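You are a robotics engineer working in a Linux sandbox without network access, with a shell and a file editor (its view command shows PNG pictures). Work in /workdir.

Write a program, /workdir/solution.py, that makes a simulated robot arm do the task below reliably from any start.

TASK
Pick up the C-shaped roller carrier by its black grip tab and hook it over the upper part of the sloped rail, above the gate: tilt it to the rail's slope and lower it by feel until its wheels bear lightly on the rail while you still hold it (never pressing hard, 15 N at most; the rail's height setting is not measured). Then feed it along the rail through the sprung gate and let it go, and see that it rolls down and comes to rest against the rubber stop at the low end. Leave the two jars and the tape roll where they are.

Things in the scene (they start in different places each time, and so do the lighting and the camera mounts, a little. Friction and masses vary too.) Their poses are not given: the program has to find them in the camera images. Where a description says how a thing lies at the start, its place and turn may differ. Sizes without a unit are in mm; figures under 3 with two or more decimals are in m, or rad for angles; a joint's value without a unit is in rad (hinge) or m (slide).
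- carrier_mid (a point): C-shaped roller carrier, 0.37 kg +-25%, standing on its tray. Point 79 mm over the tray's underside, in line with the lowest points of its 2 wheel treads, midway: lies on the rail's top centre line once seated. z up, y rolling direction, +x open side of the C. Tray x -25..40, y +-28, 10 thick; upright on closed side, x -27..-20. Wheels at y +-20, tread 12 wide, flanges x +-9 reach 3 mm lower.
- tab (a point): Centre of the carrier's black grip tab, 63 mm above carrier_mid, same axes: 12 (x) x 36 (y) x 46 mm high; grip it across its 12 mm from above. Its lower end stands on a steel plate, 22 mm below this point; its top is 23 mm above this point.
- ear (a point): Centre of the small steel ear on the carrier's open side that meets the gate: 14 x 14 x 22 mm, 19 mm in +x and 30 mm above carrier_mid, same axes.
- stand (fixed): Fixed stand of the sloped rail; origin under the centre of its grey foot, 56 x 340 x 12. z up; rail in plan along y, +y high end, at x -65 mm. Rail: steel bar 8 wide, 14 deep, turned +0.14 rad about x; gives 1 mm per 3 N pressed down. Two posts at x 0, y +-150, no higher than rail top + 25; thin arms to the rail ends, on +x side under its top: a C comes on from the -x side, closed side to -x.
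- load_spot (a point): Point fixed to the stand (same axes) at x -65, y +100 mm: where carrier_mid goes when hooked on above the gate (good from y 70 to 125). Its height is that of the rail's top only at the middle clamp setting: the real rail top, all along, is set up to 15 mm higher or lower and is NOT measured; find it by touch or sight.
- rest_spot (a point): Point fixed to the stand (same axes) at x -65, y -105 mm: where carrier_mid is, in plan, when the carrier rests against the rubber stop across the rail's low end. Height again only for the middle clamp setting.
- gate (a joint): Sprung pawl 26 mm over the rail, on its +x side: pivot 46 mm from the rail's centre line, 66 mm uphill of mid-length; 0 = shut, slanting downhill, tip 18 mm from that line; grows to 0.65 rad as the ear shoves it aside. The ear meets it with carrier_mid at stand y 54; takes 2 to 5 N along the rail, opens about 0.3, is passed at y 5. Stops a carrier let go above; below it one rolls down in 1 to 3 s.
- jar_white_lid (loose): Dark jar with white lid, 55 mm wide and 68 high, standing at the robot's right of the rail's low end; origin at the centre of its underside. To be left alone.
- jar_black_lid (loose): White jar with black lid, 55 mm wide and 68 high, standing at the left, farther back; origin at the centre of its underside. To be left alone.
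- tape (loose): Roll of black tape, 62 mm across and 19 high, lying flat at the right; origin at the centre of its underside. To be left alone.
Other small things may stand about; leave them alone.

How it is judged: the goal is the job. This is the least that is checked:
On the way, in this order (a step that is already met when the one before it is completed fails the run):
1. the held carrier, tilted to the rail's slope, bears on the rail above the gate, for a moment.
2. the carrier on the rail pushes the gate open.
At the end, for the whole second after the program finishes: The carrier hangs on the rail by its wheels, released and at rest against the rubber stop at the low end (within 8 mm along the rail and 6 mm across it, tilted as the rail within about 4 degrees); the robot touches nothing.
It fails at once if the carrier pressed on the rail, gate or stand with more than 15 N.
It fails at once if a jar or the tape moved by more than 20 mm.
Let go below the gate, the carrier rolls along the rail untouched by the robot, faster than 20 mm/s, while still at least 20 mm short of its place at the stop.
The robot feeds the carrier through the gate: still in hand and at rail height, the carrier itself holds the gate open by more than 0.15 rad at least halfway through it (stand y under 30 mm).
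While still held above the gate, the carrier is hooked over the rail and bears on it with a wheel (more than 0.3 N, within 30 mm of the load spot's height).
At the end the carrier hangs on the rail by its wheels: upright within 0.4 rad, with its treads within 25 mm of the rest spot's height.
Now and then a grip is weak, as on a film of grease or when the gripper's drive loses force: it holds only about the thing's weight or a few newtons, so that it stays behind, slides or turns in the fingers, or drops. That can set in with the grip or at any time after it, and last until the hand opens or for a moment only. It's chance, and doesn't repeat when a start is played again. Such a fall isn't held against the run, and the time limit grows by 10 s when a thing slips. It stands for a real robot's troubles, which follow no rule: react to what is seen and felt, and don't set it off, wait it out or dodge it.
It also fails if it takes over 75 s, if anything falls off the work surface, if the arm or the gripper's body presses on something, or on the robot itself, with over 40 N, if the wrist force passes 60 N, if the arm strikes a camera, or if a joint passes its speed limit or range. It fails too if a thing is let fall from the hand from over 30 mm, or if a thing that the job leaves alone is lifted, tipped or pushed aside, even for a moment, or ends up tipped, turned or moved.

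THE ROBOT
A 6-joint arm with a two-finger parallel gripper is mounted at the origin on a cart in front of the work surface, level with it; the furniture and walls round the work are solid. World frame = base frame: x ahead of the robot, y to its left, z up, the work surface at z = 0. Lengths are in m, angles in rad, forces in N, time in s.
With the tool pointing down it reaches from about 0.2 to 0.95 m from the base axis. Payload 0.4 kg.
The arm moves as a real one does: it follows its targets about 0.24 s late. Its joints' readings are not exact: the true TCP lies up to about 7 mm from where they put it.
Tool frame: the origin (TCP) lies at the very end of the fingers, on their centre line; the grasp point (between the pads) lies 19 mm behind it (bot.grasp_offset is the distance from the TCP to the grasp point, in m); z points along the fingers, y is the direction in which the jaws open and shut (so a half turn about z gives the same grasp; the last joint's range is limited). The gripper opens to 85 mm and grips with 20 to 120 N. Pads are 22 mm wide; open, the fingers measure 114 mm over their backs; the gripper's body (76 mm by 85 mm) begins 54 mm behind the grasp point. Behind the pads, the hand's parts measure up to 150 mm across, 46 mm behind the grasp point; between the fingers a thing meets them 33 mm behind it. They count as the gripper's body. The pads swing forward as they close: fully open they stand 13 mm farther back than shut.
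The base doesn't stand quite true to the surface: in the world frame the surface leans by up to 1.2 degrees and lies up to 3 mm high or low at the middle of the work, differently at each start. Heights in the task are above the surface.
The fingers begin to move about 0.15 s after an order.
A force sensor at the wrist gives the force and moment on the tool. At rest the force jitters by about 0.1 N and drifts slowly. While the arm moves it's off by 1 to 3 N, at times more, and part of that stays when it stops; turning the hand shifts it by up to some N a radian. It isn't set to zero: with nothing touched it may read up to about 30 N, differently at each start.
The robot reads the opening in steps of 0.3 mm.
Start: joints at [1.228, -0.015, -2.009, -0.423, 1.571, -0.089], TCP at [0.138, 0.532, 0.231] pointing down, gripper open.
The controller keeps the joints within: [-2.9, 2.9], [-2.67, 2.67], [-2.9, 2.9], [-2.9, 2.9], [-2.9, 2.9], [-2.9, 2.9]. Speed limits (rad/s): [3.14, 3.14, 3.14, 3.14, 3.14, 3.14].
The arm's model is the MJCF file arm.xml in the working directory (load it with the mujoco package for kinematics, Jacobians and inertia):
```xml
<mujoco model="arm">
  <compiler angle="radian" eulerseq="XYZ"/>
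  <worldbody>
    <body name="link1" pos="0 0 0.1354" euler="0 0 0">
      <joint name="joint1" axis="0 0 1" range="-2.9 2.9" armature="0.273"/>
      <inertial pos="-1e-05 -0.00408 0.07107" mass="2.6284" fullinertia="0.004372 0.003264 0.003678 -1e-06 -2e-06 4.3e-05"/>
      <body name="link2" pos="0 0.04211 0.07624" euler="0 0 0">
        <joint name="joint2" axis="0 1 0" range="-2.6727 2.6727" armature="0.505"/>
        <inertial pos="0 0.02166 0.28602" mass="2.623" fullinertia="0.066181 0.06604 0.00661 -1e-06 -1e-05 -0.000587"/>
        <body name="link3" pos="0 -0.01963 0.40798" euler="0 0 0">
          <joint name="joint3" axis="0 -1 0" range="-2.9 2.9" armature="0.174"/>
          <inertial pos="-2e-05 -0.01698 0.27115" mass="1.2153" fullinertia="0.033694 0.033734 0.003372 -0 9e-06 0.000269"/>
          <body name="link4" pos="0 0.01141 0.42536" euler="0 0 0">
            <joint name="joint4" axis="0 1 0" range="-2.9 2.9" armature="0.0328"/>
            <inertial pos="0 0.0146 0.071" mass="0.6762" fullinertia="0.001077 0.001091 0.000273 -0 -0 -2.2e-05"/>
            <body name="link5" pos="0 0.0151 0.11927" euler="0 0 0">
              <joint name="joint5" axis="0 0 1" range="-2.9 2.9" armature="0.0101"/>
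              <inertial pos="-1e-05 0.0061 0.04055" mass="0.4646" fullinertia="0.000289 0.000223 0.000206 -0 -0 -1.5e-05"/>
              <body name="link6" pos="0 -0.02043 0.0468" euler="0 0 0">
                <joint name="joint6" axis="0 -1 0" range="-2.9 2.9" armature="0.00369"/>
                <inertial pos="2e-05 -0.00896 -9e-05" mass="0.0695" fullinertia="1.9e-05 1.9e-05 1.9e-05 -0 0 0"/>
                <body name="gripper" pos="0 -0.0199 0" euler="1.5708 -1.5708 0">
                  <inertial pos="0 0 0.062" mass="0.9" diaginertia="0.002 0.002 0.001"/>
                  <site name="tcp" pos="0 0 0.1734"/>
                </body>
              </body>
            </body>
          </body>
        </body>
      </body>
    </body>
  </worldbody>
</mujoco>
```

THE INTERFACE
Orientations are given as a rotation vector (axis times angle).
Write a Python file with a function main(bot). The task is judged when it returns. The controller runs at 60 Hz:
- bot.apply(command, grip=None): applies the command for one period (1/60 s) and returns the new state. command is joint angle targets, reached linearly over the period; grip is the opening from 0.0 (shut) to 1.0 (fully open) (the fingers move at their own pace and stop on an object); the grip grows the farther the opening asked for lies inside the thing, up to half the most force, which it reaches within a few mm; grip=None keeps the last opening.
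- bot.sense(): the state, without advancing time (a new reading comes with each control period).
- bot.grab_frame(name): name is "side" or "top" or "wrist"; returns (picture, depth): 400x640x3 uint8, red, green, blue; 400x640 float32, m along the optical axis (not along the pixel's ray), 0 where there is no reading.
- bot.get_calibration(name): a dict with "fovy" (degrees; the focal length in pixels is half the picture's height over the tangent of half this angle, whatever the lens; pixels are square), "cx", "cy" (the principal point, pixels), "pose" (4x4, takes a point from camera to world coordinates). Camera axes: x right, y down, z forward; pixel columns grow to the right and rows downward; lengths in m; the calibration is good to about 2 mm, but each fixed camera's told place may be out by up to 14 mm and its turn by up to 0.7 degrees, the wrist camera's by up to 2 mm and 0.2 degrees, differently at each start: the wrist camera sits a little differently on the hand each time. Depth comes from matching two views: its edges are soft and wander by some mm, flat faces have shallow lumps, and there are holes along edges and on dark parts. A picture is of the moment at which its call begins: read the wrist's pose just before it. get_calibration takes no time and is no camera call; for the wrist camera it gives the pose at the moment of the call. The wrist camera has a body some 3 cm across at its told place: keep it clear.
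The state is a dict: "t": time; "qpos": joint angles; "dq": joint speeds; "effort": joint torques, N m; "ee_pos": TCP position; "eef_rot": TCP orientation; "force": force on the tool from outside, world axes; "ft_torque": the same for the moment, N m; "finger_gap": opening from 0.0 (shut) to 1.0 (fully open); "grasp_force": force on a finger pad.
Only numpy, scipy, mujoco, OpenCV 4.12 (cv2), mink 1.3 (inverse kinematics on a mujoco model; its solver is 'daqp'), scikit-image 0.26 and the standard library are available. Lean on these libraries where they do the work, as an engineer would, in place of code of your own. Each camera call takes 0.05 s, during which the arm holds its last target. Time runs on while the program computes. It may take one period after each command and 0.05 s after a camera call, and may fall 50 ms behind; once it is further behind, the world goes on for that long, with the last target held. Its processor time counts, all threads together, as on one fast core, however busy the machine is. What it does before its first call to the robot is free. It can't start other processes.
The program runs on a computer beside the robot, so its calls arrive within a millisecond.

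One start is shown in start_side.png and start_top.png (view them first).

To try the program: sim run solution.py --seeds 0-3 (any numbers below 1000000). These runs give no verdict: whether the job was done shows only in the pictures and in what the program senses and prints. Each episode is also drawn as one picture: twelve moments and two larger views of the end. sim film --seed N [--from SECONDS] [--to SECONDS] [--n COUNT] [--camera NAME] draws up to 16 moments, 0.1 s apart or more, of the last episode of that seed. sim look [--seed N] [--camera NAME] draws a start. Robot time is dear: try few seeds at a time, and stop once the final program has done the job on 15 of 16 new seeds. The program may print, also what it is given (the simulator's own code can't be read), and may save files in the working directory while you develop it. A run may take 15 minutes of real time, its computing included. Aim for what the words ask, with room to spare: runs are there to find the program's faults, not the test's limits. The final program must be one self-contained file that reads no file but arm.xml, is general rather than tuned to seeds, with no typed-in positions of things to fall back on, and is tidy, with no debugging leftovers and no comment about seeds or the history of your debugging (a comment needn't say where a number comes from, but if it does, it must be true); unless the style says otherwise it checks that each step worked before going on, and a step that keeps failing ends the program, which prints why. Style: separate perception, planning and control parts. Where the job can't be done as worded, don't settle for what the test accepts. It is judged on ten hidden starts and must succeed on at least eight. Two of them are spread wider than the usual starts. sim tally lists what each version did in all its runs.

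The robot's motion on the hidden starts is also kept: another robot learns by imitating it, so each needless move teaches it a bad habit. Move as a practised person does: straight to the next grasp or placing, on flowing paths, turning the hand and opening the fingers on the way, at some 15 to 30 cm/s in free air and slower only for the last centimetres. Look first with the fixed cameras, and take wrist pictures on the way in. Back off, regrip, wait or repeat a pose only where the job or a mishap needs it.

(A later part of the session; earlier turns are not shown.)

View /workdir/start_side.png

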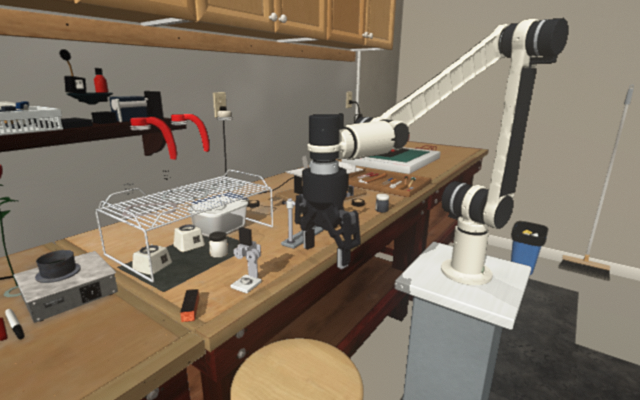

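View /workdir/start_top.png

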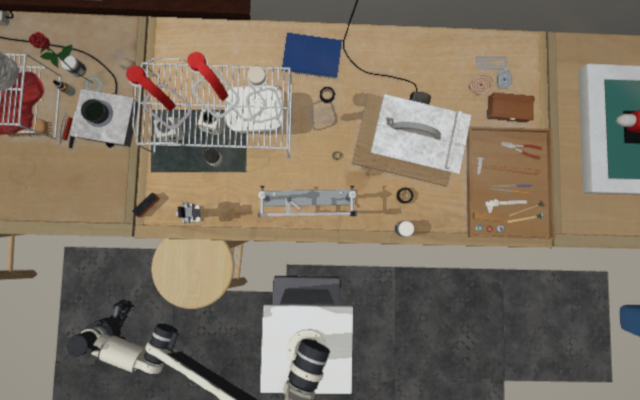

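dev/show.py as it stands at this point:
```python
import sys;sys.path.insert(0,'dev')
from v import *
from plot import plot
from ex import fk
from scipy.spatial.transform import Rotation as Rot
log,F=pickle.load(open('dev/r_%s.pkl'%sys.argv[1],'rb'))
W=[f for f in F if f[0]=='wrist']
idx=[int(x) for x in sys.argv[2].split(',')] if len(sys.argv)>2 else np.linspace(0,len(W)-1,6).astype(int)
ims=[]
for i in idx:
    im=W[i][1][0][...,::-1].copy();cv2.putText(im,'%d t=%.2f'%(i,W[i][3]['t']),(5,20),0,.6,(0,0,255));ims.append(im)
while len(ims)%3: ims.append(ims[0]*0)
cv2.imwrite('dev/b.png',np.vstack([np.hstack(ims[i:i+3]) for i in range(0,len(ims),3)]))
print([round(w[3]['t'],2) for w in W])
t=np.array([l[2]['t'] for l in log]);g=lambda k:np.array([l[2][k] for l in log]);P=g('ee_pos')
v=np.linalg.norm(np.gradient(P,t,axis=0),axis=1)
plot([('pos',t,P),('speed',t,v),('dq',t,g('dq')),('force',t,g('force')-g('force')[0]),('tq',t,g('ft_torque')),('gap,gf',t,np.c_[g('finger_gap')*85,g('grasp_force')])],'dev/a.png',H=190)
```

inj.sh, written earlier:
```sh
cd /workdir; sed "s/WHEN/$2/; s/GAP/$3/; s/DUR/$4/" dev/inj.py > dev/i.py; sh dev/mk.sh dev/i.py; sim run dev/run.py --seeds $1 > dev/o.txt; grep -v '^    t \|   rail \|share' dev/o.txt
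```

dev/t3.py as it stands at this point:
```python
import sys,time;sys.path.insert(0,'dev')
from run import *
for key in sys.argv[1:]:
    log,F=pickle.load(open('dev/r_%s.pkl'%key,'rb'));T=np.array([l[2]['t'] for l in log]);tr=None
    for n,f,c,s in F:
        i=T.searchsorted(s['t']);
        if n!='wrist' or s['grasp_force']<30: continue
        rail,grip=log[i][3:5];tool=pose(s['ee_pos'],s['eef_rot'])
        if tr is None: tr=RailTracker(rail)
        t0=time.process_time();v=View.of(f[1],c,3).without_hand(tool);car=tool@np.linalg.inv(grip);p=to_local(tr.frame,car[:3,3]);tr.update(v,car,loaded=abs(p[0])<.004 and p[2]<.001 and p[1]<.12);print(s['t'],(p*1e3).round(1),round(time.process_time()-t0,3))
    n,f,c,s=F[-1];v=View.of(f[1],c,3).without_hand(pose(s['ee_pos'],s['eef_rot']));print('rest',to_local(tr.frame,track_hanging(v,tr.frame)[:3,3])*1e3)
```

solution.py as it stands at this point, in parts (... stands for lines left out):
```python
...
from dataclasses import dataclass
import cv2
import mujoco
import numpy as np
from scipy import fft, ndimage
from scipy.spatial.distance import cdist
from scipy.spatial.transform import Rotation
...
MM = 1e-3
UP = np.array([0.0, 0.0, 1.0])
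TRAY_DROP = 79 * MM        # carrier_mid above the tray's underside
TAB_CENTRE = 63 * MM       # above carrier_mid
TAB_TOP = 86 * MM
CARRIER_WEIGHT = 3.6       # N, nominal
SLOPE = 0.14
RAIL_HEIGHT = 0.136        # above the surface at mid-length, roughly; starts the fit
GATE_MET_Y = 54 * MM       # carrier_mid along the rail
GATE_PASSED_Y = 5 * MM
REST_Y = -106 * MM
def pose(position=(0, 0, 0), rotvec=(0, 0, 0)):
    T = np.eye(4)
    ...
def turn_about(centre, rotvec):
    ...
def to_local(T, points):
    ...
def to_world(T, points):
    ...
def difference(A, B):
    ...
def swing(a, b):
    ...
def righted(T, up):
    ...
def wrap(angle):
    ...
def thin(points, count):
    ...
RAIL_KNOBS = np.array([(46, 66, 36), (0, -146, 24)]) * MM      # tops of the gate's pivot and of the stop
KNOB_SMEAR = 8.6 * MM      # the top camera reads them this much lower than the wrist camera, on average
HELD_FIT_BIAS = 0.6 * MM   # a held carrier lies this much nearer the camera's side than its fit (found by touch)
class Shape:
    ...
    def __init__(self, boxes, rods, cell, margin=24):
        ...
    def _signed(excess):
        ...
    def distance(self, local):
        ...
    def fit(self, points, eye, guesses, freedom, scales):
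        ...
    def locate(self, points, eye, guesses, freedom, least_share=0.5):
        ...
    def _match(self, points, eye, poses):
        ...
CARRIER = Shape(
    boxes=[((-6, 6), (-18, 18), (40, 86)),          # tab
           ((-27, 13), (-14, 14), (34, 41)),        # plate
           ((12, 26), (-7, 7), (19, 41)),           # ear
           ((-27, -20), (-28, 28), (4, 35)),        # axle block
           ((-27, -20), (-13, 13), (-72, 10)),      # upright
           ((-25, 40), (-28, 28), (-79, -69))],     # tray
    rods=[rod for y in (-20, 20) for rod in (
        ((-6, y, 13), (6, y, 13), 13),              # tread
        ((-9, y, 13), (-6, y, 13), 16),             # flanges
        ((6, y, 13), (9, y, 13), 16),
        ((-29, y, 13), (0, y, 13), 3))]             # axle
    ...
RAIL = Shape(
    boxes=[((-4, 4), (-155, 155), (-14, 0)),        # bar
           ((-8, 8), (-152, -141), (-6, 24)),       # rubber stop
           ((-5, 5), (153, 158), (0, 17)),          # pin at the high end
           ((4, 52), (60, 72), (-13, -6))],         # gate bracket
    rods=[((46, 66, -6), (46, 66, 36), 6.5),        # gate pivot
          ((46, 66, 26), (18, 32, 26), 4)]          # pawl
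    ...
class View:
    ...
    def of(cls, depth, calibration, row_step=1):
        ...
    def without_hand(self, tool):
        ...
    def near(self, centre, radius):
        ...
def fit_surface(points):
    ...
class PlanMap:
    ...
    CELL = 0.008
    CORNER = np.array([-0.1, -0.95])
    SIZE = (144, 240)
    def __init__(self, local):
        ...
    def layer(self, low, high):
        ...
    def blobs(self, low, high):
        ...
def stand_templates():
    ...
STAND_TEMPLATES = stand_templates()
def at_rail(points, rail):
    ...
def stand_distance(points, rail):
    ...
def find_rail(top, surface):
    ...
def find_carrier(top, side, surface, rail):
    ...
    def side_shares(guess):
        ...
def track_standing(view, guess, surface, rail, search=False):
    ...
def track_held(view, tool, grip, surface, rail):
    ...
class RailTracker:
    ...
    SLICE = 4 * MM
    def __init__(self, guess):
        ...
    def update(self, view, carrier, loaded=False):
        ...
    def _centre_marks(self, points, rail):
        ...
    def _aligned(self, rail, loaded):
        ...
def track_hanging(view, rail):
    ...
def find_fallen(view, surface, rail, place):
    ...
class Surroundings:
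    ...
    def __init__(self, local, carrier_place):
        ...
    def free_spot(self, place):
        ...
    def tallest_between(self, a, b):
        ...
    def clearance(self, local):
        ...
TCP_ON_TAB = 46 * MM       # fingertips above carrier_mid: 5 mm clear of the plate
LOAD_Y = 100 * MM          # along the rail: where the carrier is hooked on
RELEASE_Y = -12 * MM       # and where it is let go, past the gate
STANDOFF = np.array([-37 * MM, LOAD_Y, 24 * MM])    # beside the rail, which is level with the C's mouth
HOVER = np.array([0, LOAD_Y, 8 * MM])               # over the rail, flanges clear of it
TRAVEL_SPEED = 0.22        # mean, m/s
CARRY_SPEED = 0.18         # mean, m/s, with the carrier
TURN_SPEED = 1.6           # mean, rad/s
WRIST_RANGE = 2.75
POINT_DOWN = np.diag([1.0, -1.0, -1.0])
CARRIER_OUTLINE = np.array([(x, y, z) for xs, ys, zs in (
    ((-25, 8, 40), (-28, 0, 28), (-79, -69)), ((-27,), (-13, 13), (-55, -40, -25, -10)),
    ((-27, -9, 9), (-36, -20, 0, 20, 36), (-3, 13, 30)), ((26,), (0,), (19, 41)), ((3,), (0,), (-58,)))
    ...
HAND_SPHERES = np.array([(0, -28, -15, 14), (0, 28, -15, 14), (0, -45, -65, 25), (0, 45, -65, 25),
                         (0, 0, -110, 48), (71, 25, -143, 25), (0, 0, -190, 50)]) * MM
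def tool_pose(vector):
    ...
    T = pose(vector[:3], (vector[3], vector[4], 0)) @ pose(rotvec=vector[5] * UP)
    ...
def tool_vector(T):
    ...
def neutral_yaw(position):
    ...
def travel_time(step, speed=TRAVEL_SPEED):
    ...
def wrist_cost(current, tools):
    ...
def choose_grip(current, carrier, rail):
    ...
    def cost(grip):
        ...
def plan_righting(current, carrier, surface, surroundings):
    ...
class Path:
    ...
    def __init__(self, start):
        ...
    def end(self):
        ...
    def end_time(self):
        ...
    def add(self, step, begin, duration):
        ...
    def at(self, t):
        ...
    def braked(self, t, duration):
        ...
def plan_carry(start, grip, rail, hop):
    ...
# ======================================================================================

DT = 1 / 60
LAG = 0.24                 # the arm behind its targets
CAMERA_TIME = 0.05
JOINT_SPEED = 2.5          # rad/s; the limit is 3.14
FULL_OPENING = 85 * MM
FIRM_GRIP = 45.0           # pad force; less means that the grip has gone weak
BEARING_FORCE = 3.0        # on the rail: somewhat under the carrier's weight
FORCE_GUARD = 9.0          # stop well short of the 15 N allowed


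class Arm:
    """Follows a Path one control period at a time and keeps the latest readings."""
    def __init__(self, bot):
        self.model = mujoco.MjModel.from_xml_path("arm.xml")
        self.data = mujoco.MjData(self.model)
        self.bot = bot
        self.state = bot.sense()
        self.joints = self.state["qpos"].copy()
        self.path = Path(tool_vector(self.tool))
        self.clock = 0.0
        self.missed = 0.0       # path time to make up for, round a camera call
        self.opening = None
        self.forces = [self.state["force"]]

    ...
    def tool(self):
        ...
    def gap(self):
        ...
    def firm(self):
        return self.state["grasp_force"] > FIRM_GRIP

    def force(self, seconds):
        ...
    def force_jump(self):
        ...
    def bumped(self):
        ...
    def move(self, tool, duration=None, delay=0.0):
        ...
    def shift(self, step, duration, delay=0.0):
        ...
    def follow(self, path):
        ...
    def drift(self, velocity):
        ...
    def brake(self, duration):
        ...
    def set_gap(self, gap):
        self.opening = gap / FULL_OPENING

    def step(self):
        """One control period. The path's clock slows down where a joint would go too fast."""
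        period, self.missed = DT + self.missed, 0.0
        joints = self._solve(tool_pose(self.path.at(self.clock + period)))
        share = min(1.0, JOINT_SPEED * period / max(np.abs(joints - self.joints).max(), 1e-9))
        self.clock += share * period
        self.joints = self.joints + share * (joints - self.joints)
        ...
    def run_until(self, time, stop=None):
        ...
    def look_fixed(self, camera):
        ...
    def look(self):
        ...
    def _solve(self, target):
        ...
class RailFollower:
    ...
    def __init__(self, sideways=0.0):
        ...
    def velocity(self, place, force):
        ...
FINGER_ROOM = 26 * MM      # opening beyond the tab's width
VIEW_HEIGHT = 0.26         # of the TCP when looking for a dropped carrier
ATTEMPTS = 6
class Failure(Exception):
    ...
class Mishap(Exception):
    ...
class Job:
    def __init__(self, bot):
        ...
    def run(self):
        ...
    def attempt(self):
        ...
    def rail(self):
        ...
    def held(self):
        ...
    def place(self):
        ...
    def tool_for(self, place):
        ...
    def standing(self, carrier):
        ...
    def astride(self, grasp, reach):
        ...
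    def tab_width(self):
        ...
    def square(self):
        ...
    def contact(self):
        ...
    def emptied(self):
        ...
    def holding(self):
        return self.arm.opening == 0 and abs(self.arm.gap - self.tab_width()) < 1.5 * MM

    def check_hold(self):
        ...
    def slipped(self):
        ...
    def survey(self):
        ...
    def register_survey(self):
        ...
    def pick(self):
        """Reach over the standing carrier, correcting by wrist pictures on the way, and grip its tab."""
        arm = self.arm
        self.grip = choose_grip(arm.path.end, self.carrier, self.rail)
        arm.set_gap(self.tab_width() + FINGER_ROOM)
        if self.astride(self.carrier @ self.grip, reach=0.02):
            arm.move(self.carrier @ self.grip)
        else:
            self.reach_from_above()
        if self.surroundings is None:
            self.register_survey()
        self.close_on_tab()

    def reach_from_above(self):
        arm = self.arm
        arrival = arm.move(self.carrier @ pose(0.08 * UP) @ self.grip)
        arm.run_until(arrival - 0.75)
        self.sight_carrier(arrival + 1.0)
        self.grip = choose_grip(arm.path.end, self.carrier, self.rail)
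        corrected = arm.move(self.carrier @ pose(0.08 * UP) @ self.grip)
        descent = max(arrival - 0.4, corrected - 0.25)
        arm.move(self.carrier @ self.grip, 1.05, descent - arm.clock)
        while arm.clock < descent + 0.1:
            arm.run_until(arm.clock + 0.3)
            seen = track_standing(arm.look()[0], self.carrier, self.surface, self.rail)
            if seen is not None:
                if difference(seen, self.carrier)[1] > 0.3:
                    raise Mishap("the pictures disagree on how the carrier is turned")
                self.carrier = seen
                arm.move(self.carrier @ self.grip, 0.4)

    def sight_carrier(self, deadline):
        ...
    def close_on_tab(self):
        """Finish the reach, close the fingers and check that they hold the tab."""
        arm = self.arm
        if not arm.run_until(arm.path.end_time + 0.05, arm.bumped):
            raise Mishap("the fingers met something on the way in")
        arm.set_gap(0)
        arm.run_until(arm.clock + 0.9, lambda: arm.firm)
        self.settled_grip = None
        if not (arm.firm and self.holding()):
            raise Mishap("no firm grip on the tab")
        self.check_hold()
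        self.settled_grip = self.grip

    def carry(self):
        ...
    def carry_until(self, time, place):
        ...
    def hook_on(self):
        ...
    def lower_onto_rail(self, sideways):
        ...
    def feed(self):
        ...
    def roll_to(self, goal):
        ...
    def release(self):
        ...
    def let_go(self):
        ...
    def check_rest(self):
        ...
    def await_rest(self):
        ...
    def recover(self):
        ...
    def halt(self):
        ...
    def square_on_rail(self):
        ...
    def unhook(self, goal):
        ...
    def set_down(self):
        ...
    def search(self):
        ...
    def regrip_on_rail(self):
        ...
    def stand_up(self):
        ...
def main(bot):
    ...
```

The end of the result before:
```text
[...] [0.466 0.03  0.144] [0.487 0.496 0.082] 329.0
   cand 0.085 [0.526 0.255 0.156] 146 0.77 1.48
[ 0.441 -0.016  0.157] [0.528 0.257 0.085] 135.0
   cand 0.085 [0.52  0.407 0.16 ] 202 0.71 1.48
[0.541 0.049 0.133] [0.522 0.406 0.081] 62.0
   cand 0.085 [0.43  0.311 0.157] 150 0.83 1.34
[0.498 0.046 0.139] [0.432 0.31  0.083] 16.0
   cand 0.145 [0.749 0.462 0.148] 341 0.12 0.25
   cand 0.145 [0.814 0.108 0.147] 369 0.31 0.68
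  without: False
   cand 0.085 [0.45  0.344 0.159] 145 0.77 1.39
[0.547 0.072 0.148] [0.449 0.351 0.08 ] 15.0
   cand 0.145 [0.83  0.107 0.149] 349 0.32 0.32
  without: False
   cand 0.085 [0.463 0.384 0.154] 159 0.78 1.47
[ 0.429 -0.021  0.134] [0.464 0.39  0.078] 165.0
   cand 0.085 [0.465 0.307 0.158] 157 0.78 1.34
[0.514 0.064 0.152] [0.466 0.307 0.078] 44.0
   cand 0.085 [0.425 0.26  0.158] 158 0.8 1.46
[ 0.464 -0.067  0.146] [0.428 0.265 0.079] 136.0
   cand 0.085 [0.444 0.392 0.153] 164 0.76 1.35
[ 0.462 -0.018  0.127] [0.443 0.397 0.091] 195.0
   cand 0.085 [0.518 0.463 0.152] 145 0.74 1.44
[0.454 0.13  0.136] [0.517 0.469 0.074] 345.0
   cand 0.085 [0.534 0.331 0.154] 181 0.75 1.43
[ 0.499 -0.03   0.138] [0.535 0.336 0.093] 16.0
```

```bash
cd /workdir; sh dev/inj.sh 18 'True' 11.97 9; sh dev/inj.sh 19 'p[2]>-.045 and j.arm.clock>4.8' 11.85 9;  sh dev/inj.sh 0,3,20,21 'p[1]<.28 and p[2]>-.04' 12.3 .5
```

```text
seed 18: ran (21.47 s, 0.07 s of it while the program computed)
  peaks (forces smoothed over 0.04 s; joint_speed as a share of its limit): {'wrist_N': 4.71, 'joint_speed': 0.4}
  printed:
       cand 0.085 [0.418 0.335 0.159] 140 0.79 1.49
    carry plan 0.0 0.024 1.6613544445112032 0.03
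    INJECT 3.5417 [-111.  241. -111.]
    3.8 s: the grip has gone weak
    carry plan 0.0 0.024 1.657531618209823 0.03
    6.4 s: the grip has gone weak
    6.7 s: the carrier is not seen between the fingers
    found False [[0.995, -0.092, -0.03, 0.435], [0.092, 0.996, -0.012, 0.297], [0.031, 0.009, 0.999, 0.088]]
    carry plan 0.0 0.024 1.4785042888704103 0.03
    10.1 s: the grip has gone weak
    carry plan 0.0 0.024 1.4726823259232478 0.03
    seated 15.8583 [  0.3 100.1  -0.8] [-0.5  0.2  3.2]
    rest 20.125 [  -2.1 -105.4   -0.8] [ 0.1 -0.3 -0.1]
    done: the carrier hangs on the rail, at rest against the stop
    key 06300
seed 18 drawn, picture: /workdir/pics/film_56_18.png
1 run
seed 19: ran (19.57 s, 0.07 s of it while the program computed)
  peaks (forces smoothed over 0.04 s; joint_speed as a share of its limit): {'wrist_N': 4.03, 'joint_speed': 0.41}
  printed:
       cand 0.085 [0.513 0.492 0.16 ] 171 0.77 1.48
    carry plan 0.0 0.018051683373343928 2.1732720896469124 0.03
    INJECT 4.975 [-34. 187.  10.]
    5.1 s: the grip has gone weak
    carry plan 0.3 0.01633218938669642 1.9435136976663598 0.03
    seated 13.6583 [  0.6 100.2  -0.7] [-0.9  0.1  2.6]
    rest 18.225 [-1.100e+00 -1.057e+02 -1.000e-01] [-0.2 -0.2 -0.1]
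    done: the carrier hangs on the rail, at rest against the stop
    key 05176
seed 19 drawn, picture: /workdir/pics/film_57_19.png
1 run
seed 0: ran (7.5 s, 0.08 s of it while the program computed)
  peaks (forces smoothed over 0.04 s; joint_speed as a share of its limit): {'wrist_N': 4.07, 'joint_speed': 0.59}
  printed:
       cand 0.085 [0.527 0.476 0.159] 171 0.75 1.41
    carry plan 0.0 0.019509910748623537 3.300805824317922 0.03
    INJECT 5.5667 [-46. 279. -18.]
    5.7 s: the grip has gone weak
    5.8 s: the carrier is not seen between the fingers
    6.0 s: the carrier is not seen between the fingers
    6.2 s: the carrier is not seen between the fingers
    stopped: the carrier cannot be put down safely
    key 79277
seed 3: ran (7.71 s, 0.09 s of it while the program computed)
  peaks (forces smoothed over 0.04 s; joint_speed as a share of its limit): {'wrist_N': 5.34, 'joint_speed': 0.7}
  printed:
       cand 0.085 [0.499 0.397 0.156] 186 0.75 1.32
    carry plan 1.2 0.018666389166318877 3.3672636521190698 0.03
    INJECT 5.775 [-31. 279. -25.]
    5.9 s: the grip has gone weak
    6.1 s: the carrier is not seen between the fingers
    6.2 s: the carrier is not seen between the fingers
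    6.4 s: the carrier is not seen between the fingers
    stopped: the carrier cannot be put down safely
    key 58770
seed 20: ran (6.43 s, 0.08 s of it while the program computed)
  peaks (forces smoothed over 0.04 s; joint_speed as a share of its limit): {'wrist_N': 4.74, 'joint_speed': 0.53}
  printed:
       cand 0.085 [0.492 0.342 0.154] 221 0.71 1.37
    carry plan 0.0 0.016667050224484156 2.038105857812635 0.03
    INJECT 4.5 [  0. 279. -35.]
    4.7 s: the grip has gone weak
    4.8 s: the carrier is not seen between the fingers
    4.9 s: the carrier is not seen between the fingers
    5.1 s: the carrier is not seen between the fingers
    stopped: the carrier cannot be put down safely
    key 08817
seed 21: ran (40.84 s, 1.72 s of it while the program computed)
  peaks (forces smoothed over 0.04 s; joint_speed as a share of its limit): {'wrist_N': 4.89, 'joint_speed': 0.83}
  printed:
       cand 0.085 [0.586 0.344 0.157] 186 0.63 1.19
    carry plan 0.15 0.018581537613129917 1.9268534102131547 0.03
    INJECT 4.875 [-21. 262. -40.]
    5.0 s: the grip has gone weak
    5.2 s: the carrier is not seen between the fingers
    5.3 s: the carrier is not seen between the fingers
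    5.6 s: the carrier is not seen between the fingers
    found False [[0.005, 0.424, -0.905, 0.447], [0.01, 0.905, 0.424, 0.281], [1.0, -0.011, 0.0, 0.034]]
    10.9 s: no firm grip on the tab
    found False [[0.008, 0.342, -0.94, 0.443], [-0.005, 0.94, 0.342, 0.287], [1.0, 0.002, 0.01, 0.034]]
    17.2 s: no firm grip on the tab
    found False [[0.011, 0.404, -0.915, 0.441], [0.005, 0.915, 0.404, 0.283], [1.0, -0.009, 0.008, 0.035]]
    23.7 s: no firm grip on the tab
    found False [[0.011, 0.36, -0.933, 0.441], [0.003, 0.933, 0.36, 0.284], [1.0, -0.006, 0.009, 0.035]]
    30.1 s: no firm grip on the tab
    found False [[0.009, 0.315, -0.949, 0.441], [0.002, 0.949, 0.315, 0.287], [1.0, -0.005, 0.008, 0.035]]
    36.5 s: no firm grip on the tab
    found False [[0.009, 0.325, -0.946, 0.44], [0.002, 0.946, 0.325, 0.285], [1.0, -0.005, 0.008, 0.034]]
    stopped: no success in 6 attempts
    key 67600
seed 0 drawn, picture: /workdir/pics/film_61_0.png
seed 3 drawn, picture: /workdir/pics/film_61_3.png
seed 20 drawn, picture: /workdir/pics/film_61_20.png
seed 21 drawn, picture: /workdir/pics/film_61_21.png
4 run
```

```bash
cd /workdir; python - <<'E'
import pickle,numpy as np
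log,F=pickle.load(open('dev/r_67600.pkl','rb'))
print([(round(l[2]['t'],2),round(l[2]['finger_gap']*85,1),round(l[2]['grasp_force'])) for l in log if 10.6<l[2]['t']<11.1])
log,F=pickle.load(open('dev/r_06300.pkl','rb'))
for a,b in((5.5,6.8),(9.5,10.6)):
  print([(round(l[2]['t'],2),round(float(l[2]['ee_pos'][2])*1e3),round(l[2]['finger_gap']*85,1),round(l[2]['grasp_force'])) for l in log[::3] if a<l[2]['t']<b])
E
```

```text
[(10.61, 62.0, 0), (10.62, 62.0, 0), (10.64, 62.0, 0), (10.66, 62.0, 0), (10.68, 62.0, 0), (10.69, 62.0, 0), (10.71, 60.6, 0), (10.72, 58.5, 0), (10.74, 56.3, 0), (10.76, 53.9, 0), (10.78, 51.4, 0), (10.79, 49.0, 0), (10.81, 46.3, 0), (10.82, 43.9, 0), (10.84, 41.4, 0), (10.86, 39.0, 0), (10.88, 36.5, 1), (10.89, 34.4, 57), (10.91, 34.4, 62), (10.93, 34.4, 62), (10.94, 34.4, 62), (10.96, 34.4, 62), (10.97, 34.4, 62), (10.99, 34.4, 62), (11.01, 34.4, 62), (11.03, 34.4, 62), (11.04, 34.4, 62), (11.06, 35.7, 9), (11.07, 37.9, 0), (11.09, 40.3, 0)]
[(5.54, 134, 17.3, 0), (5.59, 134, 11.4, 59), (5.69, 134, 11.1, 59), (5.74, 134, 11.1, 59), (5.79, 134, 11.1, 59), (5.84, 134, 11.1, 59), (5.89, 134, 11.1, 59), (5.99, 134, 11.1, 58), (6.04, 135, 11.1, 58), (6.09, 139, 11.4, 52), (6.14, 143, 11.4, 49), (6.19, 148, 11.4, 49), (6.29, 157, 11.4, 49), (6.34, 161, 11.4, 48), (6.39, 165, 11.4, 47), (6.44, 170, 11.4, 44), (6.49, 174, 11.4, 39), (6.54, 179, 11.4, 29), (6.64, 188, 3.5, 0), (6.69, 191, 0.0, 0), (6.79, 193, 0.0, 0)]
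[(9.54, 139, 37.9, 0), (9.59, 137, 37.9, 0), (9.64, 136, 34.4, 0), (9.69, 135, 27.3, 0), (9.74, 135, 19.8, 0), (9.79, 135, 12.5, 0), (9.89, 135, 11.1, 59), (9.94, 135, 11.1, 59), (9.99, 135, 11.1, 59), (10.04, 135, 11.1, 59), (10.09, 134, 11.6, 20), (10.14, 134, 11.6, 17), (10.24, 136, 11.6, 16), (10.29, 137, 11.6, 15), (10.39, 138, 11.6, 15), (10.44, 138, 11.6, 15), (10.54, 139, 11.6, 14), (10.59, 139, 11.6, 14)]
```

```bash
cd /workdir; python - <<'E'
import pickle,numpy as np
for k in '12351 86127 92146 85299 33866 08207 41524 77911'.split():
    log,F=pickle.load(open('dev/r_%s.pkl'%k,'rb'));g=np.array([l[2]['grasp_force'] for l in log if l[1]==0]);g=g[np.argmax(g>45):];print(k,g[:4].round(),g[3:].min().round(1),g[3:].max().round(1))
s=open('dev/src.py').read()
def rep(a,b):
    global s
    assert s.count(a)==1,(s.count(a),a)
    s=s.replace(a,b)
rep("        return self.arm.opening == 0 and abs(self.arm.gap - self.tab_width()) < 1.5 * MM\n","        arm = self.arm\n        return arm.opening == 0 and arm.state[\"grasp_force\"] > 1 and abs(arm.gap - self.tab_width()) < 3 * MM\n")
rep('''        return self.state["grasp_force"] > FIRM_GRIP
''','''        return self.state["grasp_force"] > self.least_grip
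''')
rep('''        self.opening = gap / FULL_OPENING
''','''        self.opening = gap / FULL_OPENING

    def grasp(self):
        """Shut the fingers. The grip counts as firm while the pads keep most of the force they reach now."""
        self.opening, self.least_grip = 0.0, FIRM_GRIP
        self.run_until(self.clock + 0.9, lambda: self.firm)
        self.run_until(self.clock + 1.5 * DT)
        self.least_grip = max(FIRM_GRIP, 0.88 * self.state["grasp_force"])
''')
rep("        self.opening = None\n","        self.opening = None\n        self.least_grip = FIRM_GRIP\n")
rep('''        arm.set_gap(0)
        arm.run_until(arm.clock + 0.9, lambda: arm.firm)
''','''        arm.grasp()
''')
rep("FIRM_GRIP = 45.0           # pad force; less means that the grip has gone weak","FIRM_GRIP = 45.0           # least pad force of a good grip")
open('dev/src.py','w').write(s)
E
sh dev/inj.sh 0,3,20,21 'p[1]<.28 and p[2]>-.04' 12.3 .5
```

```text
12351 [60. 61. 61. 61.] 60.1 61.1
86127 [59. 60. 60. 60.] 58.8 59.8
92146 [60. 61. 61. 61.] 59.9 60.9
85299 [64. 61. 62. 62.] 61.0 62.1
33866 [60. 61. 61. 61.] 60.0 61.1
08207 [60. 61. 61. 61.] 60.1 61.1
41524 [61. 62. 61. 61.] 60.4 61.3
77911 [60. 61. 60. 60.] 59.7 60.7
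seed 0: stopped at 75.00 s: out of time (75.0 s, 0.38 s of it while the program computed)
  peaks (forces smoothed over 0.04 s; joint_speed as a share of its limit): {'wrist_N': 9.8, 'joint_speed': 0.89}
  printed:
       cand 0.085 [0.527 0.476 0.159] 171 0.75 1.41
    carry plan 0.0 0.019578204982220467 3.3002842703704593 0.03
    INJECT 5.6167 [-48. 278. -17.]
    5.8 s: the grip has gone weak
    5.9 s: the carrier is not seen between the fingers
    found False [[0.006, 0.062, -0.998, 0.376], [0.009, -0.998, -0.062, 0.118], [-1.0, -0.009, -0.007, 0.035]]
    12.3 s: no firm grip on the tab
    found False [[0.003, 0.074, -0.997, 0.376], [0.01, -0.997, -0.074, 0.118], [-1.0, -0.01, -0.004, 0.035]]
    21.3 s: no firm grip on the tab
    found False [[0.086, -0.904, 0.419, 0.337], [0.079, 0.425, 0.902, 0.095], [-0.993, -0.045, 0.108, 0.032]]
    27.0 s: no firm grip on the tab
    found False [[0.008, 0.17, -0.985, 0.37], [0.011, -0.985, -0.17, 0.114], [-1.0, -0.009, -0.009, 0.035]]
    35.4 s: no firm grip on the tab
    key 79277
seed 3: ran (11.78 s, 0.08 s of it while the program computed)
  peaks (forces smoothed over 0.04 s; joint_speed as a share of its limit): {'wrist_N': 5.33, 'joint_speed': 0.71}
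  printed:
       cand 0.085 [0.499 0.397 0.156] 186 0.75 1.32
    carry plan 1.2 0.0187041807135666 3.366921391357214 0.03
    INJECT 5.8 [-31. 279. -25.]
    6.0 s: the grip has gone weak
    6.1 s: the carrier is not seen between the fingers
    stopped: the carrier is lost from sight
    key 58770
seed 20: ran (10.52 s, 0.08 s of it while the program computed)
  peaks (forces smoothed over 0.04 s; joint_speed as a share of its limit): {'wrist_N': 4.75, 'joint_speed': 0.49}
  printed:
       cand 0.085 [0.492 0.342 0.154] 221 0.71 1.37
    carry plan 0.0 0.016674465769508807 2.0379722635749657 0.03
    INJECT 4.5333 [  1. 278. -35.]
    4.7 s: the grip has gone weak
    4.8 s: the carrier is not seen between the fingers
    stopped: the carrier is lost from sight
    key 08817
seed 21: ran (27.73 s, 0.2 s of it while the program computed)
  peaks (forces smoothed over 0.04 s; joint_speed as a share of its limit): {'wrist_N': 6.3, 'joint_speed': 0.88}
  printed:
       cand 0.085 [0.586 0.344 0.157] 186 0.63 1.19
    carry plan 0.15 0.01858209384059964 1.927251278120809 0.03
    INJECT 4.925 [-21. 259. -39.]
    5.1 s: the grip has gone weak
    5.2 s: the carrier is not seen between the fingers
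    found False [[-0.005, 0.522, -0.853, 0.404], [-0.009, -0.853, -0.522, 0.261], [-1.0, 0.006, 0.009, 0.034]]
    14.2 s: the carrier does not stand where it was set down
    found False [[0.844, -0.537, 0.006, 0.432], [0.536, 0.844, 0.011, 0.219], [-0.011, -0.006, 1.0, 0.085]]
    carry plan 0.0 0.024 1.46 0.03
    seated 22.1167 [  0.5 100.2  -0.6] [-0.6  0.1  2.9]
    rest 26.3833 [   0.3 -105.4   -0.9] [ 0.1  1.3 -0. ]
    done: the carrier hangs on the rail, at rest against the stop
    key 67600
seed 0 drawn, picture: /workdir/pics/film_65_0.png
seed 3 drawn, picture: /workdir/pics/film_65_3.png
seed 20 drawn, picture: /workdir/pics/film_65_20.png
seed 21 drawn, picture: /workdir/pics/film_65_21.png
4 run
```

View /workdir/pics/film_65_0.png

View /workdir/pics/film_65_20.png

```bash
cd /workdir; python - <<'E'
import pickle,numpy as np
log,F=pickle.load(open('dev/r_79277.pkl','rb'))
print([(round(l[2]['t'],2),round(l[2]['finger_gap']*85,1),round(l[2]['grasp_force'])) for l in log[::3] if 11.5<l[2]['t']<12.5])
for l in log[::60]: 
  if l[2]['t']>8: print(round(l[2]['t'],1),l[0].round(2),(l[2]['qpos']-l[0]).round(2),l[2]['ee_pos'].round(3))
E
python dev/show.py 58770 -4,-3,-2,-1
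```

View /workdir/dev/b.png

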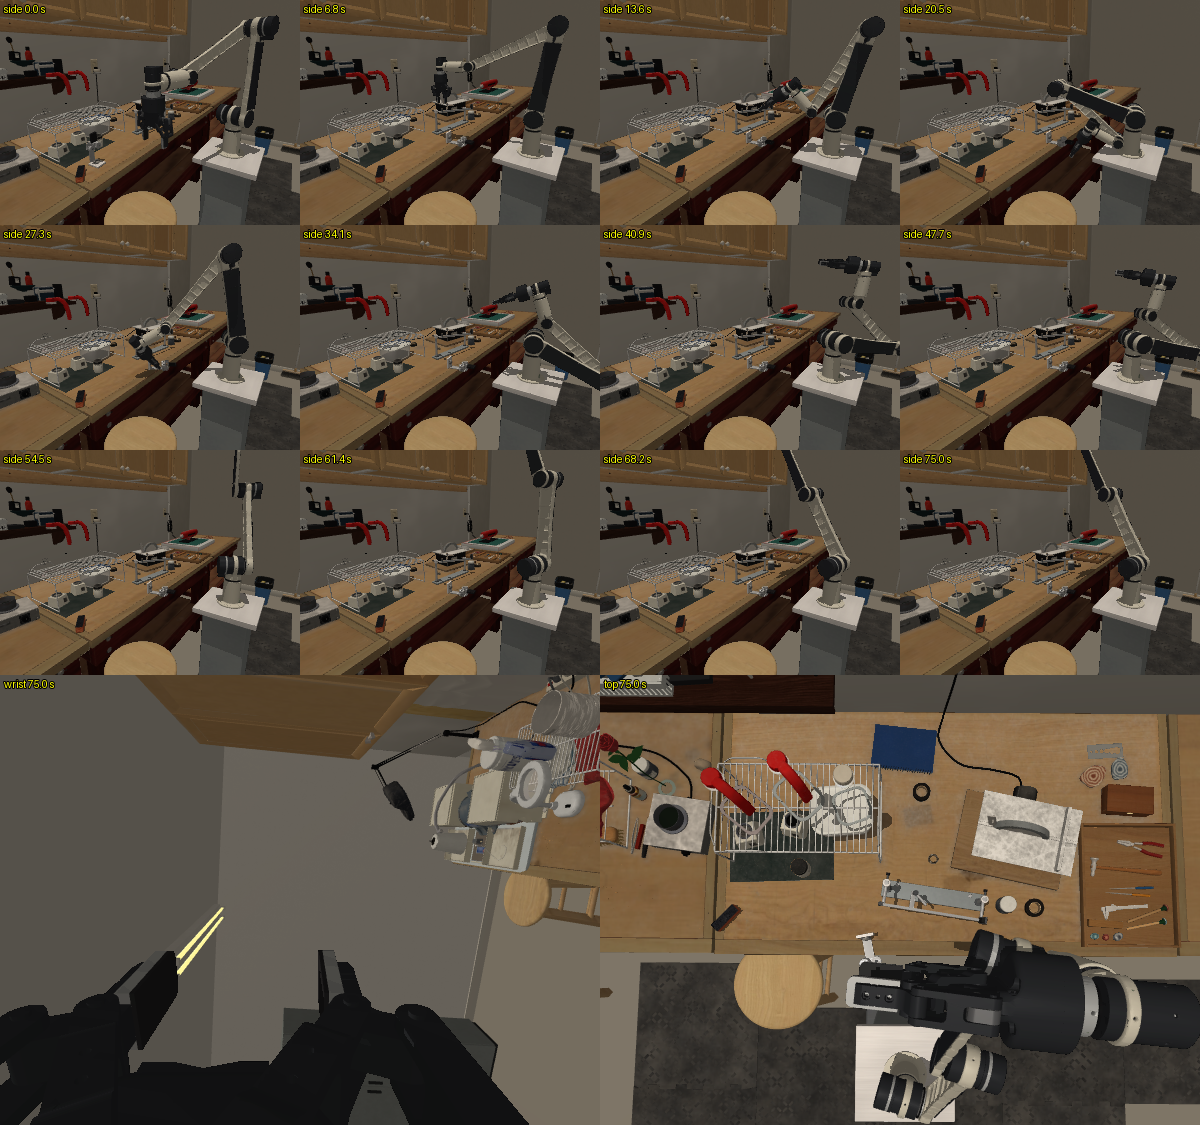

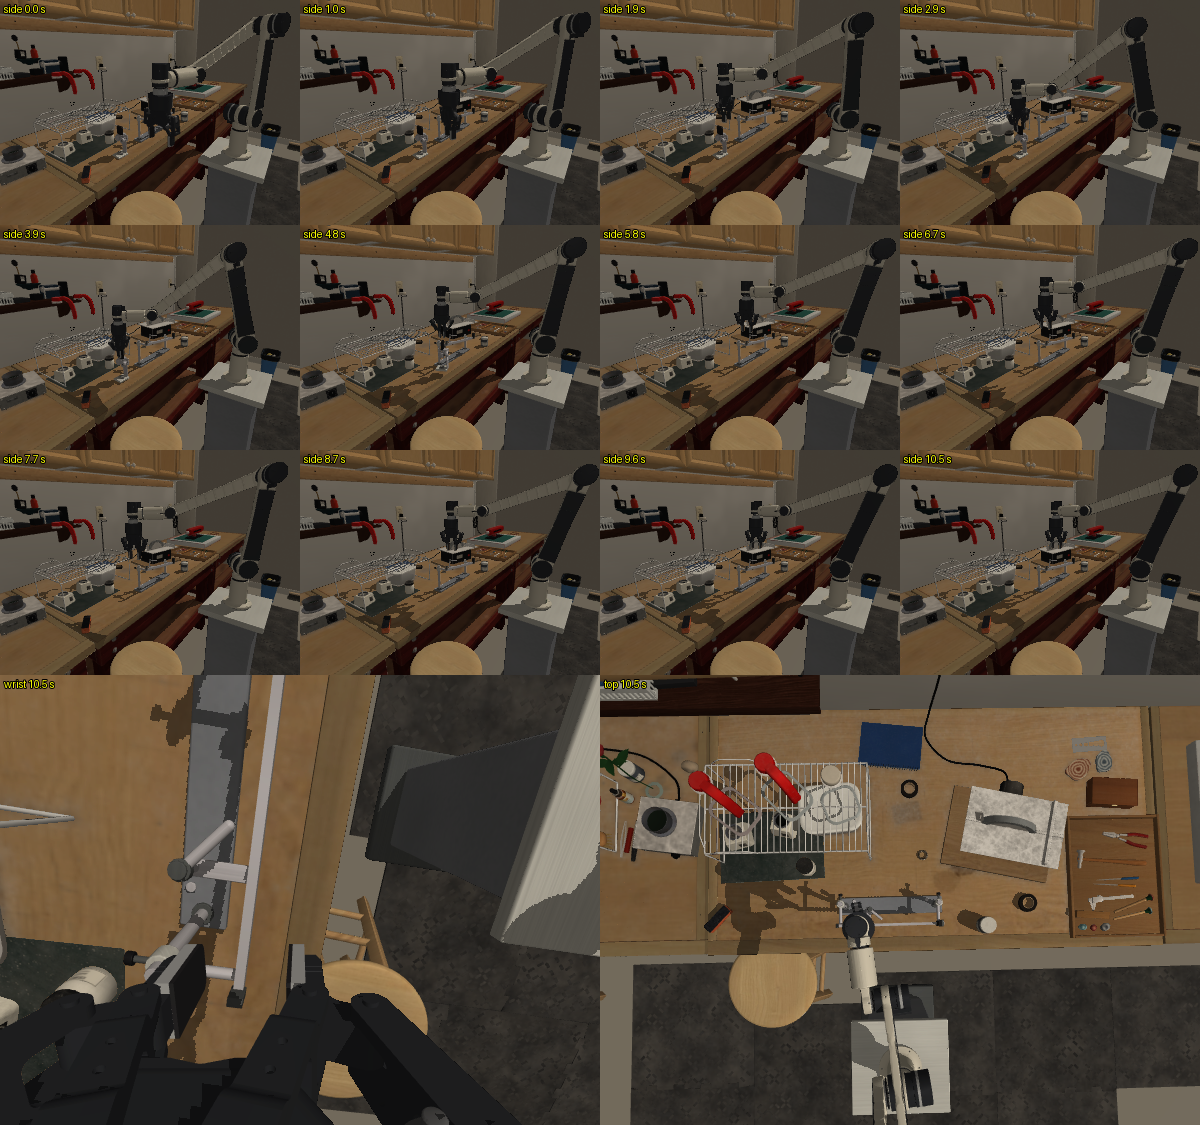

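```text
[(11.54, 62.0, 0), (11.59, 56.3, 0), (11.64, 49.0, 0), (11.69, 41.4, 0), (11.74, 33.8, 0), (11.79, 26.5, 0), (11.84, 19.0, 0), (11.89, 11.4, 0), (11.94, 4.1, 0), (11.99, 0.3, 0), (12.04, 0.0, 0), (12.09, 0.0, 0), (12.14, 0.0, 0), (12.19, 0.0, 0), (12.24, 0.0, 0), (12.29, 0.0, 0), (12.34, 0.0, 0), (12.39, 0.0, 0), (12.44, 0.0, 0), (12.49, 1.4, 0)]
9.0 [ 0.35 -1.13 -2.87 -1.04  1.37  0.22] [-0.03  0.04  0.03  0.12  0.03  0.1 ] [0.301 0.115 0.281]
10.0 [ 0.35  1.11 -2.87 -2.87  1.37  0.22] [-0.   -0.47  0.01  0.14  0.   -0.  ] [0.336 0.132 0.116]
11.0 [ 0.32  1.21 -2.78 -2.87  1.4   0.19] [ 0.02 -0.   -0.05  0.   -0.01  0.02] [ 0.265  0.103 -0.039]
12.0 [ 0.3   1.22 -2.75 -2.87  1.41  0.18] [ 0. -0. -0. -0. -0.  0.] [ 0.297  0.108 -0.047]
13.0 [ 0.3   0.6  -2.87 -2.72  1.41  0.18] [-0.    0.45  0.06 -0.15  0.   -0.  ] [0.31  0.112 0.01 ]
14.0 [ 0.3  -0.9  -2.87 -1.17  1.41  0.18] [-0.    0.04 -0.   -0.06  0.   -0.  ] [0.322 0.116 0.265]
15.1 [ 0.28 -1.11 -2.49  0.19  1.57  0.22] [ 0.   -0.02 -0.04 -0.09 -0.02  0.  ] [0.21  0.108 0.256]
16.1 [ 0.18 -0.52 -2.31 -0.22  1.57  0.12] [ 0.03 -0.2  -0.09  0.12 -0.    0.02] [0.302 0.115 0.26 ]
17.2 [ 0.17 -0.41 -2.29 -0.42  1.56  0.11] [-0.01  0.1   0.11  0.1   0.01 -0.01] [0.436 0.121 0.262]
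18.2 [ 0.34 -0.73 -2.87 -1.51  1.4   0.2 ] [-0.01 -0.35  0.01  0.44  0.01 -0.  ] [0.303 0.118 0.306]
19.2 [ 0.34  1.21 -2.87 -2.87  1.4   0.2 ] [-0.   -0.19  0.    0.03  0.    0.  ] [0.29  0.113 0.014]
20.2 [ 0.29  1.21 -2.75 -2.87  1.43  0.16] [ 0.01 -0.   -0.04 -0.   -0.01  0.01] [ 0.282  0.105 -0.043]
21.2 [ 0.29  1.21 -2.75 -2.87  1.43  0.16] [ 0.  0. -0. -0.  0. -0.] [ 0.297  0.108 -0.047]
22.2 [ 0.29  0.13 -2.87 -2.3   1.43  0.16] [-0.    0.56  0.02 -0.43  0.   -0.  ] [0.339 0.119 0.094]
23.3 [ 0.31 -0.9  -2.85 -1.1   1.4   0.14] [-0.02 -0.   -0.02 -0.07  0.03  0.02] [0.319 0.114 0.263]
24.3 [ 0.52 -0.12 -1.96  0.25  1.18 -0.46] [-0.02 -0.18 -0.18 -0.23  0.01  0.12] [0.362 0.163 0.257]
25.3 [ 0.52  0.16 -2.16 -0.2   1.18 -0.48] [-0.   -0.05  0.02  0.07  0.   -0.  ] [0.375 0.177 0.094]
26.4 [ 0.48  0.19 -2.26 -0.35  1.16 -0.52] [ 0.01 -0.01  0.03  0.04  0.01  0.01] [0.366 0.157 0.041]
27.4 [ 0.48  0.19 -2.26 -0.34  1.16 -0.52] [ 0.    0.01 -0.   -0.01  0.   -0.  ] [0.363 0.149 0.029]
28.4 [ 0.48 -0.16 -1.97  0.3   1.16 -0.52] [ 0.    0.01 -0.03 -0.04 -0.   -0.  ] [0.363 0.149 0.244]
29.6 [ 0.32 -1.08 -2.77 -0.66  1.39 -0.09] [ 0.09  0.31  0.25  0.28 -0.12 -0.13] [0.317 0.121 0.263]
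30.6 [ 0.16 -1.56 -2.87 -0.81  1.58  0.  ] [-0.    0.41  0.   -0.36 -0.    0.  ] [0.305 0.101 0.348]
31.6 [ 0.17 -1.8  -2.87 -0.73  1.58  0.  ] [-0.    0.01  0.   -0.    0.    0.  ] [0.222 0.089 0.408]
32.6 [ 0.19 -2.01 -2.87 -0.54  1.57  0.02] [-0.02  0.03 -0.   -0.02  0.01 -0.01] [0.2   0.085 0.405]
33.6 [ 0.19 -2.03 -2.87 -0.52  1.57  0.02] [-0.02  0.   -0.    0.01  0.01 -0.01] [0.197 0.085 0.401]
34.6 [ 0.19 -2.03 -2.87 -0.52  1.57  0.02] [-0.02  0.    0.    0.01  0.01 -0.01] [0.197 0.085 0.401]
35.6 [ 0.19 -2.03 -2.87 -0.52  1.57  0.02] [-0.02  0.   -0.    0.01  0.01 -0.01] [0.197 0.085 0.401]
36.6 [ 0.23 -1.98 -2.87 -0.52  1.53  0.08] [-0.06 -0.05 -0.    0.01  0.05 -0.08] [0.196 0.085 0.404]
37.6 [ 0.79 -1.81 -2.72 -0.95  1.1  -0.03] [-0.08 -0.05 -0.07 -0.02  0.06  0.01] [0.128 0.064 0.525]
38.6 [ 0.93 -1.77 -2.65 -1.    1.01 -0.21] [-0.02  0.01 -0.01 -0.03  0.01  0.01] [0.105 0.034 0.588]
39.6 [ 0.95 -1.79 -2.66 -0.98  1.01 -0.27] [ 0.    0.    0.01 -0.02 -0.   -0.01] [0.1   0.029 0.59 ]
40.6 [ 0.95 -1.77 -2.65 -0.99  1.02 -0.2 ] [-0.   -0.02 -0.01 -0.01  0.   -0.06] [0.101 0.032 0.586]
41.6 [ 0.95 -1.77 -2.66 -1.05  1.02 -0.18] [-0.   -0.02 -0.01  0.02  0.   -0.03] [0.101 0.032 0.586]
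42.6 [ 0.93 -1.78 -2.69 -1.11  1.02 -0.19] [ 0.01  0.    0.01  0.03 -0.    0.03] [0.1  0.03 0.59]
43.6 [ 0.92 -1.77 -2.69 -1.09  1.02 -0.12] [-0.   -0.01 -0.01  0.01  0.   -0.02] [0.103 0.033 0.58 ]
44.6 [ 0.91 -1.78 -2.71 -1.16  1.02 -0.14] [ 0.    0.01  0.01  0.03 -0.    0.03] [0.101 0.03  0.584]
45.6 [ 0.9  -1.79 -2.73 -1.14  1.03 -0.07] [ 0.01  0.01  0.01 -0.02 -0.   -0.02] [0.103 0.031 0.579]
46.6 [ 0.88 -1.82 -2.78 -1.21  1.04 -0.12] [ 0.01  0.02  0.03  0.02 -0.01  0.04] [0.104 0.032 0.569]
47.6 [ 0.86 -1.81 -2.8  -1.21  1.04  0.  ] [-0.01 -0.04 -0.02  0.02  0.01 -0.07] [0.112 0.042 0.543]
48.6 [ 0.79 -1.86 -2.86 -1.21  1.09  0.  ] [ 0.01  0.01  0.01 -0.02 -0.01 -0.03] [0.113 0.043 0.536]
49.6 [ 0.84 -1.78 -2.81 -1.29  1.03  0.11] [-0.02 -0.02 -0.02 -0.    0.02 -0.04] [0.112 0.036 0.546]
50.6 [ 0.84 -1.78 -2.82 -1.31  1.02  0.13] [ 0.    0.02  0.   -0.05 -0.   -0.02] [0.109 0.028 0.557]
51.6 [ 0.65 -1.93 -2.87 -1.23  1.16 -0.01] [ 0.14  0.18  0.01 -0.18 -0.12  0.08] [0.116 0.035 0.543]
52.6 [ 0.47 -1.71 -2.87 -1.22  1.3  -0.12] [ 0.16 -0.22  0.    0.04 -0.13  0.08] [0.11  0.036 0.529]
53.6 [ 1.65 -1.51 -1.98  0.2   0.18  0.69] [-0.17 -0.38 -0.53 -0.33  0.09 -0.28] [ 0.155 -0.03   0.55 ]
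54.6 [ 2.11 -0.32 -0.02  1.31  0.14  1.58] [-0.09 -0.05 -0.18 -0.18  0.16 -0.17] [0.159 0.028 1.054]
55.6 [ 1.94 -0.68 -0.43  1.08 -0.02  1.93] [0.   0.19 0.25 0.28 0.02 0.07] [ 0.217 -0.101  1.059]
56.6 [ 1.99 -1.27 -0.81 -0.    0.01  0.44] [-0.05  0.11 -0.04  0.09 -0.02  0.17] [ 0.35  -0.445  0.942]
57.6 [ 2.21 -0.81  0.01  0.87  0.1   1.42] [-0.03 -0.12 -0.04 -0.11 -0.05 -0.21] [ 0.525 -0.458  0.883]
58.6 [ 2.36 -0.58  0.    0.76  0.15  1.29] [-0.05  0.   -0.01 -0.02 -0.   -0.02] [ 0.381 -0.18   1.072]
59.6 [ 2.55 -0.47 -0.    0.73  0.17  1.3 ] [-0.04 -0.01  0.    0.01 -0.    0.  ] [ 0.347 -0.052  1.101]
60.6 [ 2.67 -0.41  0.02  0.54  0.18  1.53] [-0.03 -0.09 -0.02  0.08 -0.01 -0.02] [ 0.373 -0.021  1.106]
61.6 [ 2.77 -0.34 -0.12  0.56  0.2   1.48] [-0.02  0.24  0.33  0.25  0.03  0.19] [0.112 0.126 1.146]
62.6 [ 2.75 -0.43 -0.    0.72  0.18  1.3 ] [ 0.01  0.    0.01 -0.01  0.    0.02] [0.304 0.052 1.119]
63.6 [ 2.77 -0.46 -0.01  0.68  0.18  1.39] [ 0.01 -0.04 -0.   -0.    0.    0.06] [0.369 0.031 1.098]
64.6 [ 2.78 -0.53 -0.01  0.72  0.18  1.4 ] [-0.01  0.01 -0.   -0.04  0.    0.06] [0.377 0.026 1.095]
65.6 [ 2.77 -0.49 -0.04  0.66  0.18  1.34] [-0.01  0.03  0.03  0.05  0.    0.03] [0.337 0.037 1.108]
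66.6 [ 2.8  -0.54  0.    0.64  0.19  1.55] [-0.01 -0.   -0.02 -0.01 -0.   -0.01] [0.399 0.027 1.091]
67.6 [ 2.83 -0.54  0.    0.63  0.19  1.56] [-0.   -0.01 -0.02 -0.02 -0.   -0.  ] [0.406 0.035 1.089]
68.6 [ 2.84 -0.54  0.    0.63  0.19  1.56] [-0.   -0.01 -0.02 -0.02 -0.   -0.  ] [0.406 0.041 1.089]
69.6 [ 2.84 -0.54  0.    0.63  0.19  1.57] [-0.   -0.01 -0.02 -0.02 -0.   -0.  ] [0.406 0.044 1.089]
70.6 [ 2.85 -0.54  0.    0.63  0.19  1.57] [-0.   -0.01 -0.02 -0.02 -0.   -0.  ] [0.406 0.045 1.089]
71.6 [ 2.85 -0.54  0.    0.63  0.19  1.57] [-0.   -0.01 -0.02 -0.02 -0.   -0.  ] [0.406 0.046 1.089]
72.6 [ 2.85 -0.54  0.    0.63  0.19  1.57] [-0.   -0.01 -0.02 -0.02 -0.   -0.  ] [0.406 0.047 1.089]
73.6 [ 2.85 -0.54  0.    0.63  0.19  1.57] [-0.   -0.01 -0.02 -0.02 -0.   -0.  ] [0.406 0.047 1.089]
74.6 [ 2.85 -0.54  0.    0.63  0.19  1.57] [-0.   -0.01 -0.02 -0.02 -0.   -0.  ] [0.406 0.047 1.089]
[1.48, 1.83, 2.18, 3.32, 3.62, 3.92, 4.22, 4.52, 4.82, 5.12, 5.42, 5.72, 6.08, 7.6, 8.75, 10.43]
```

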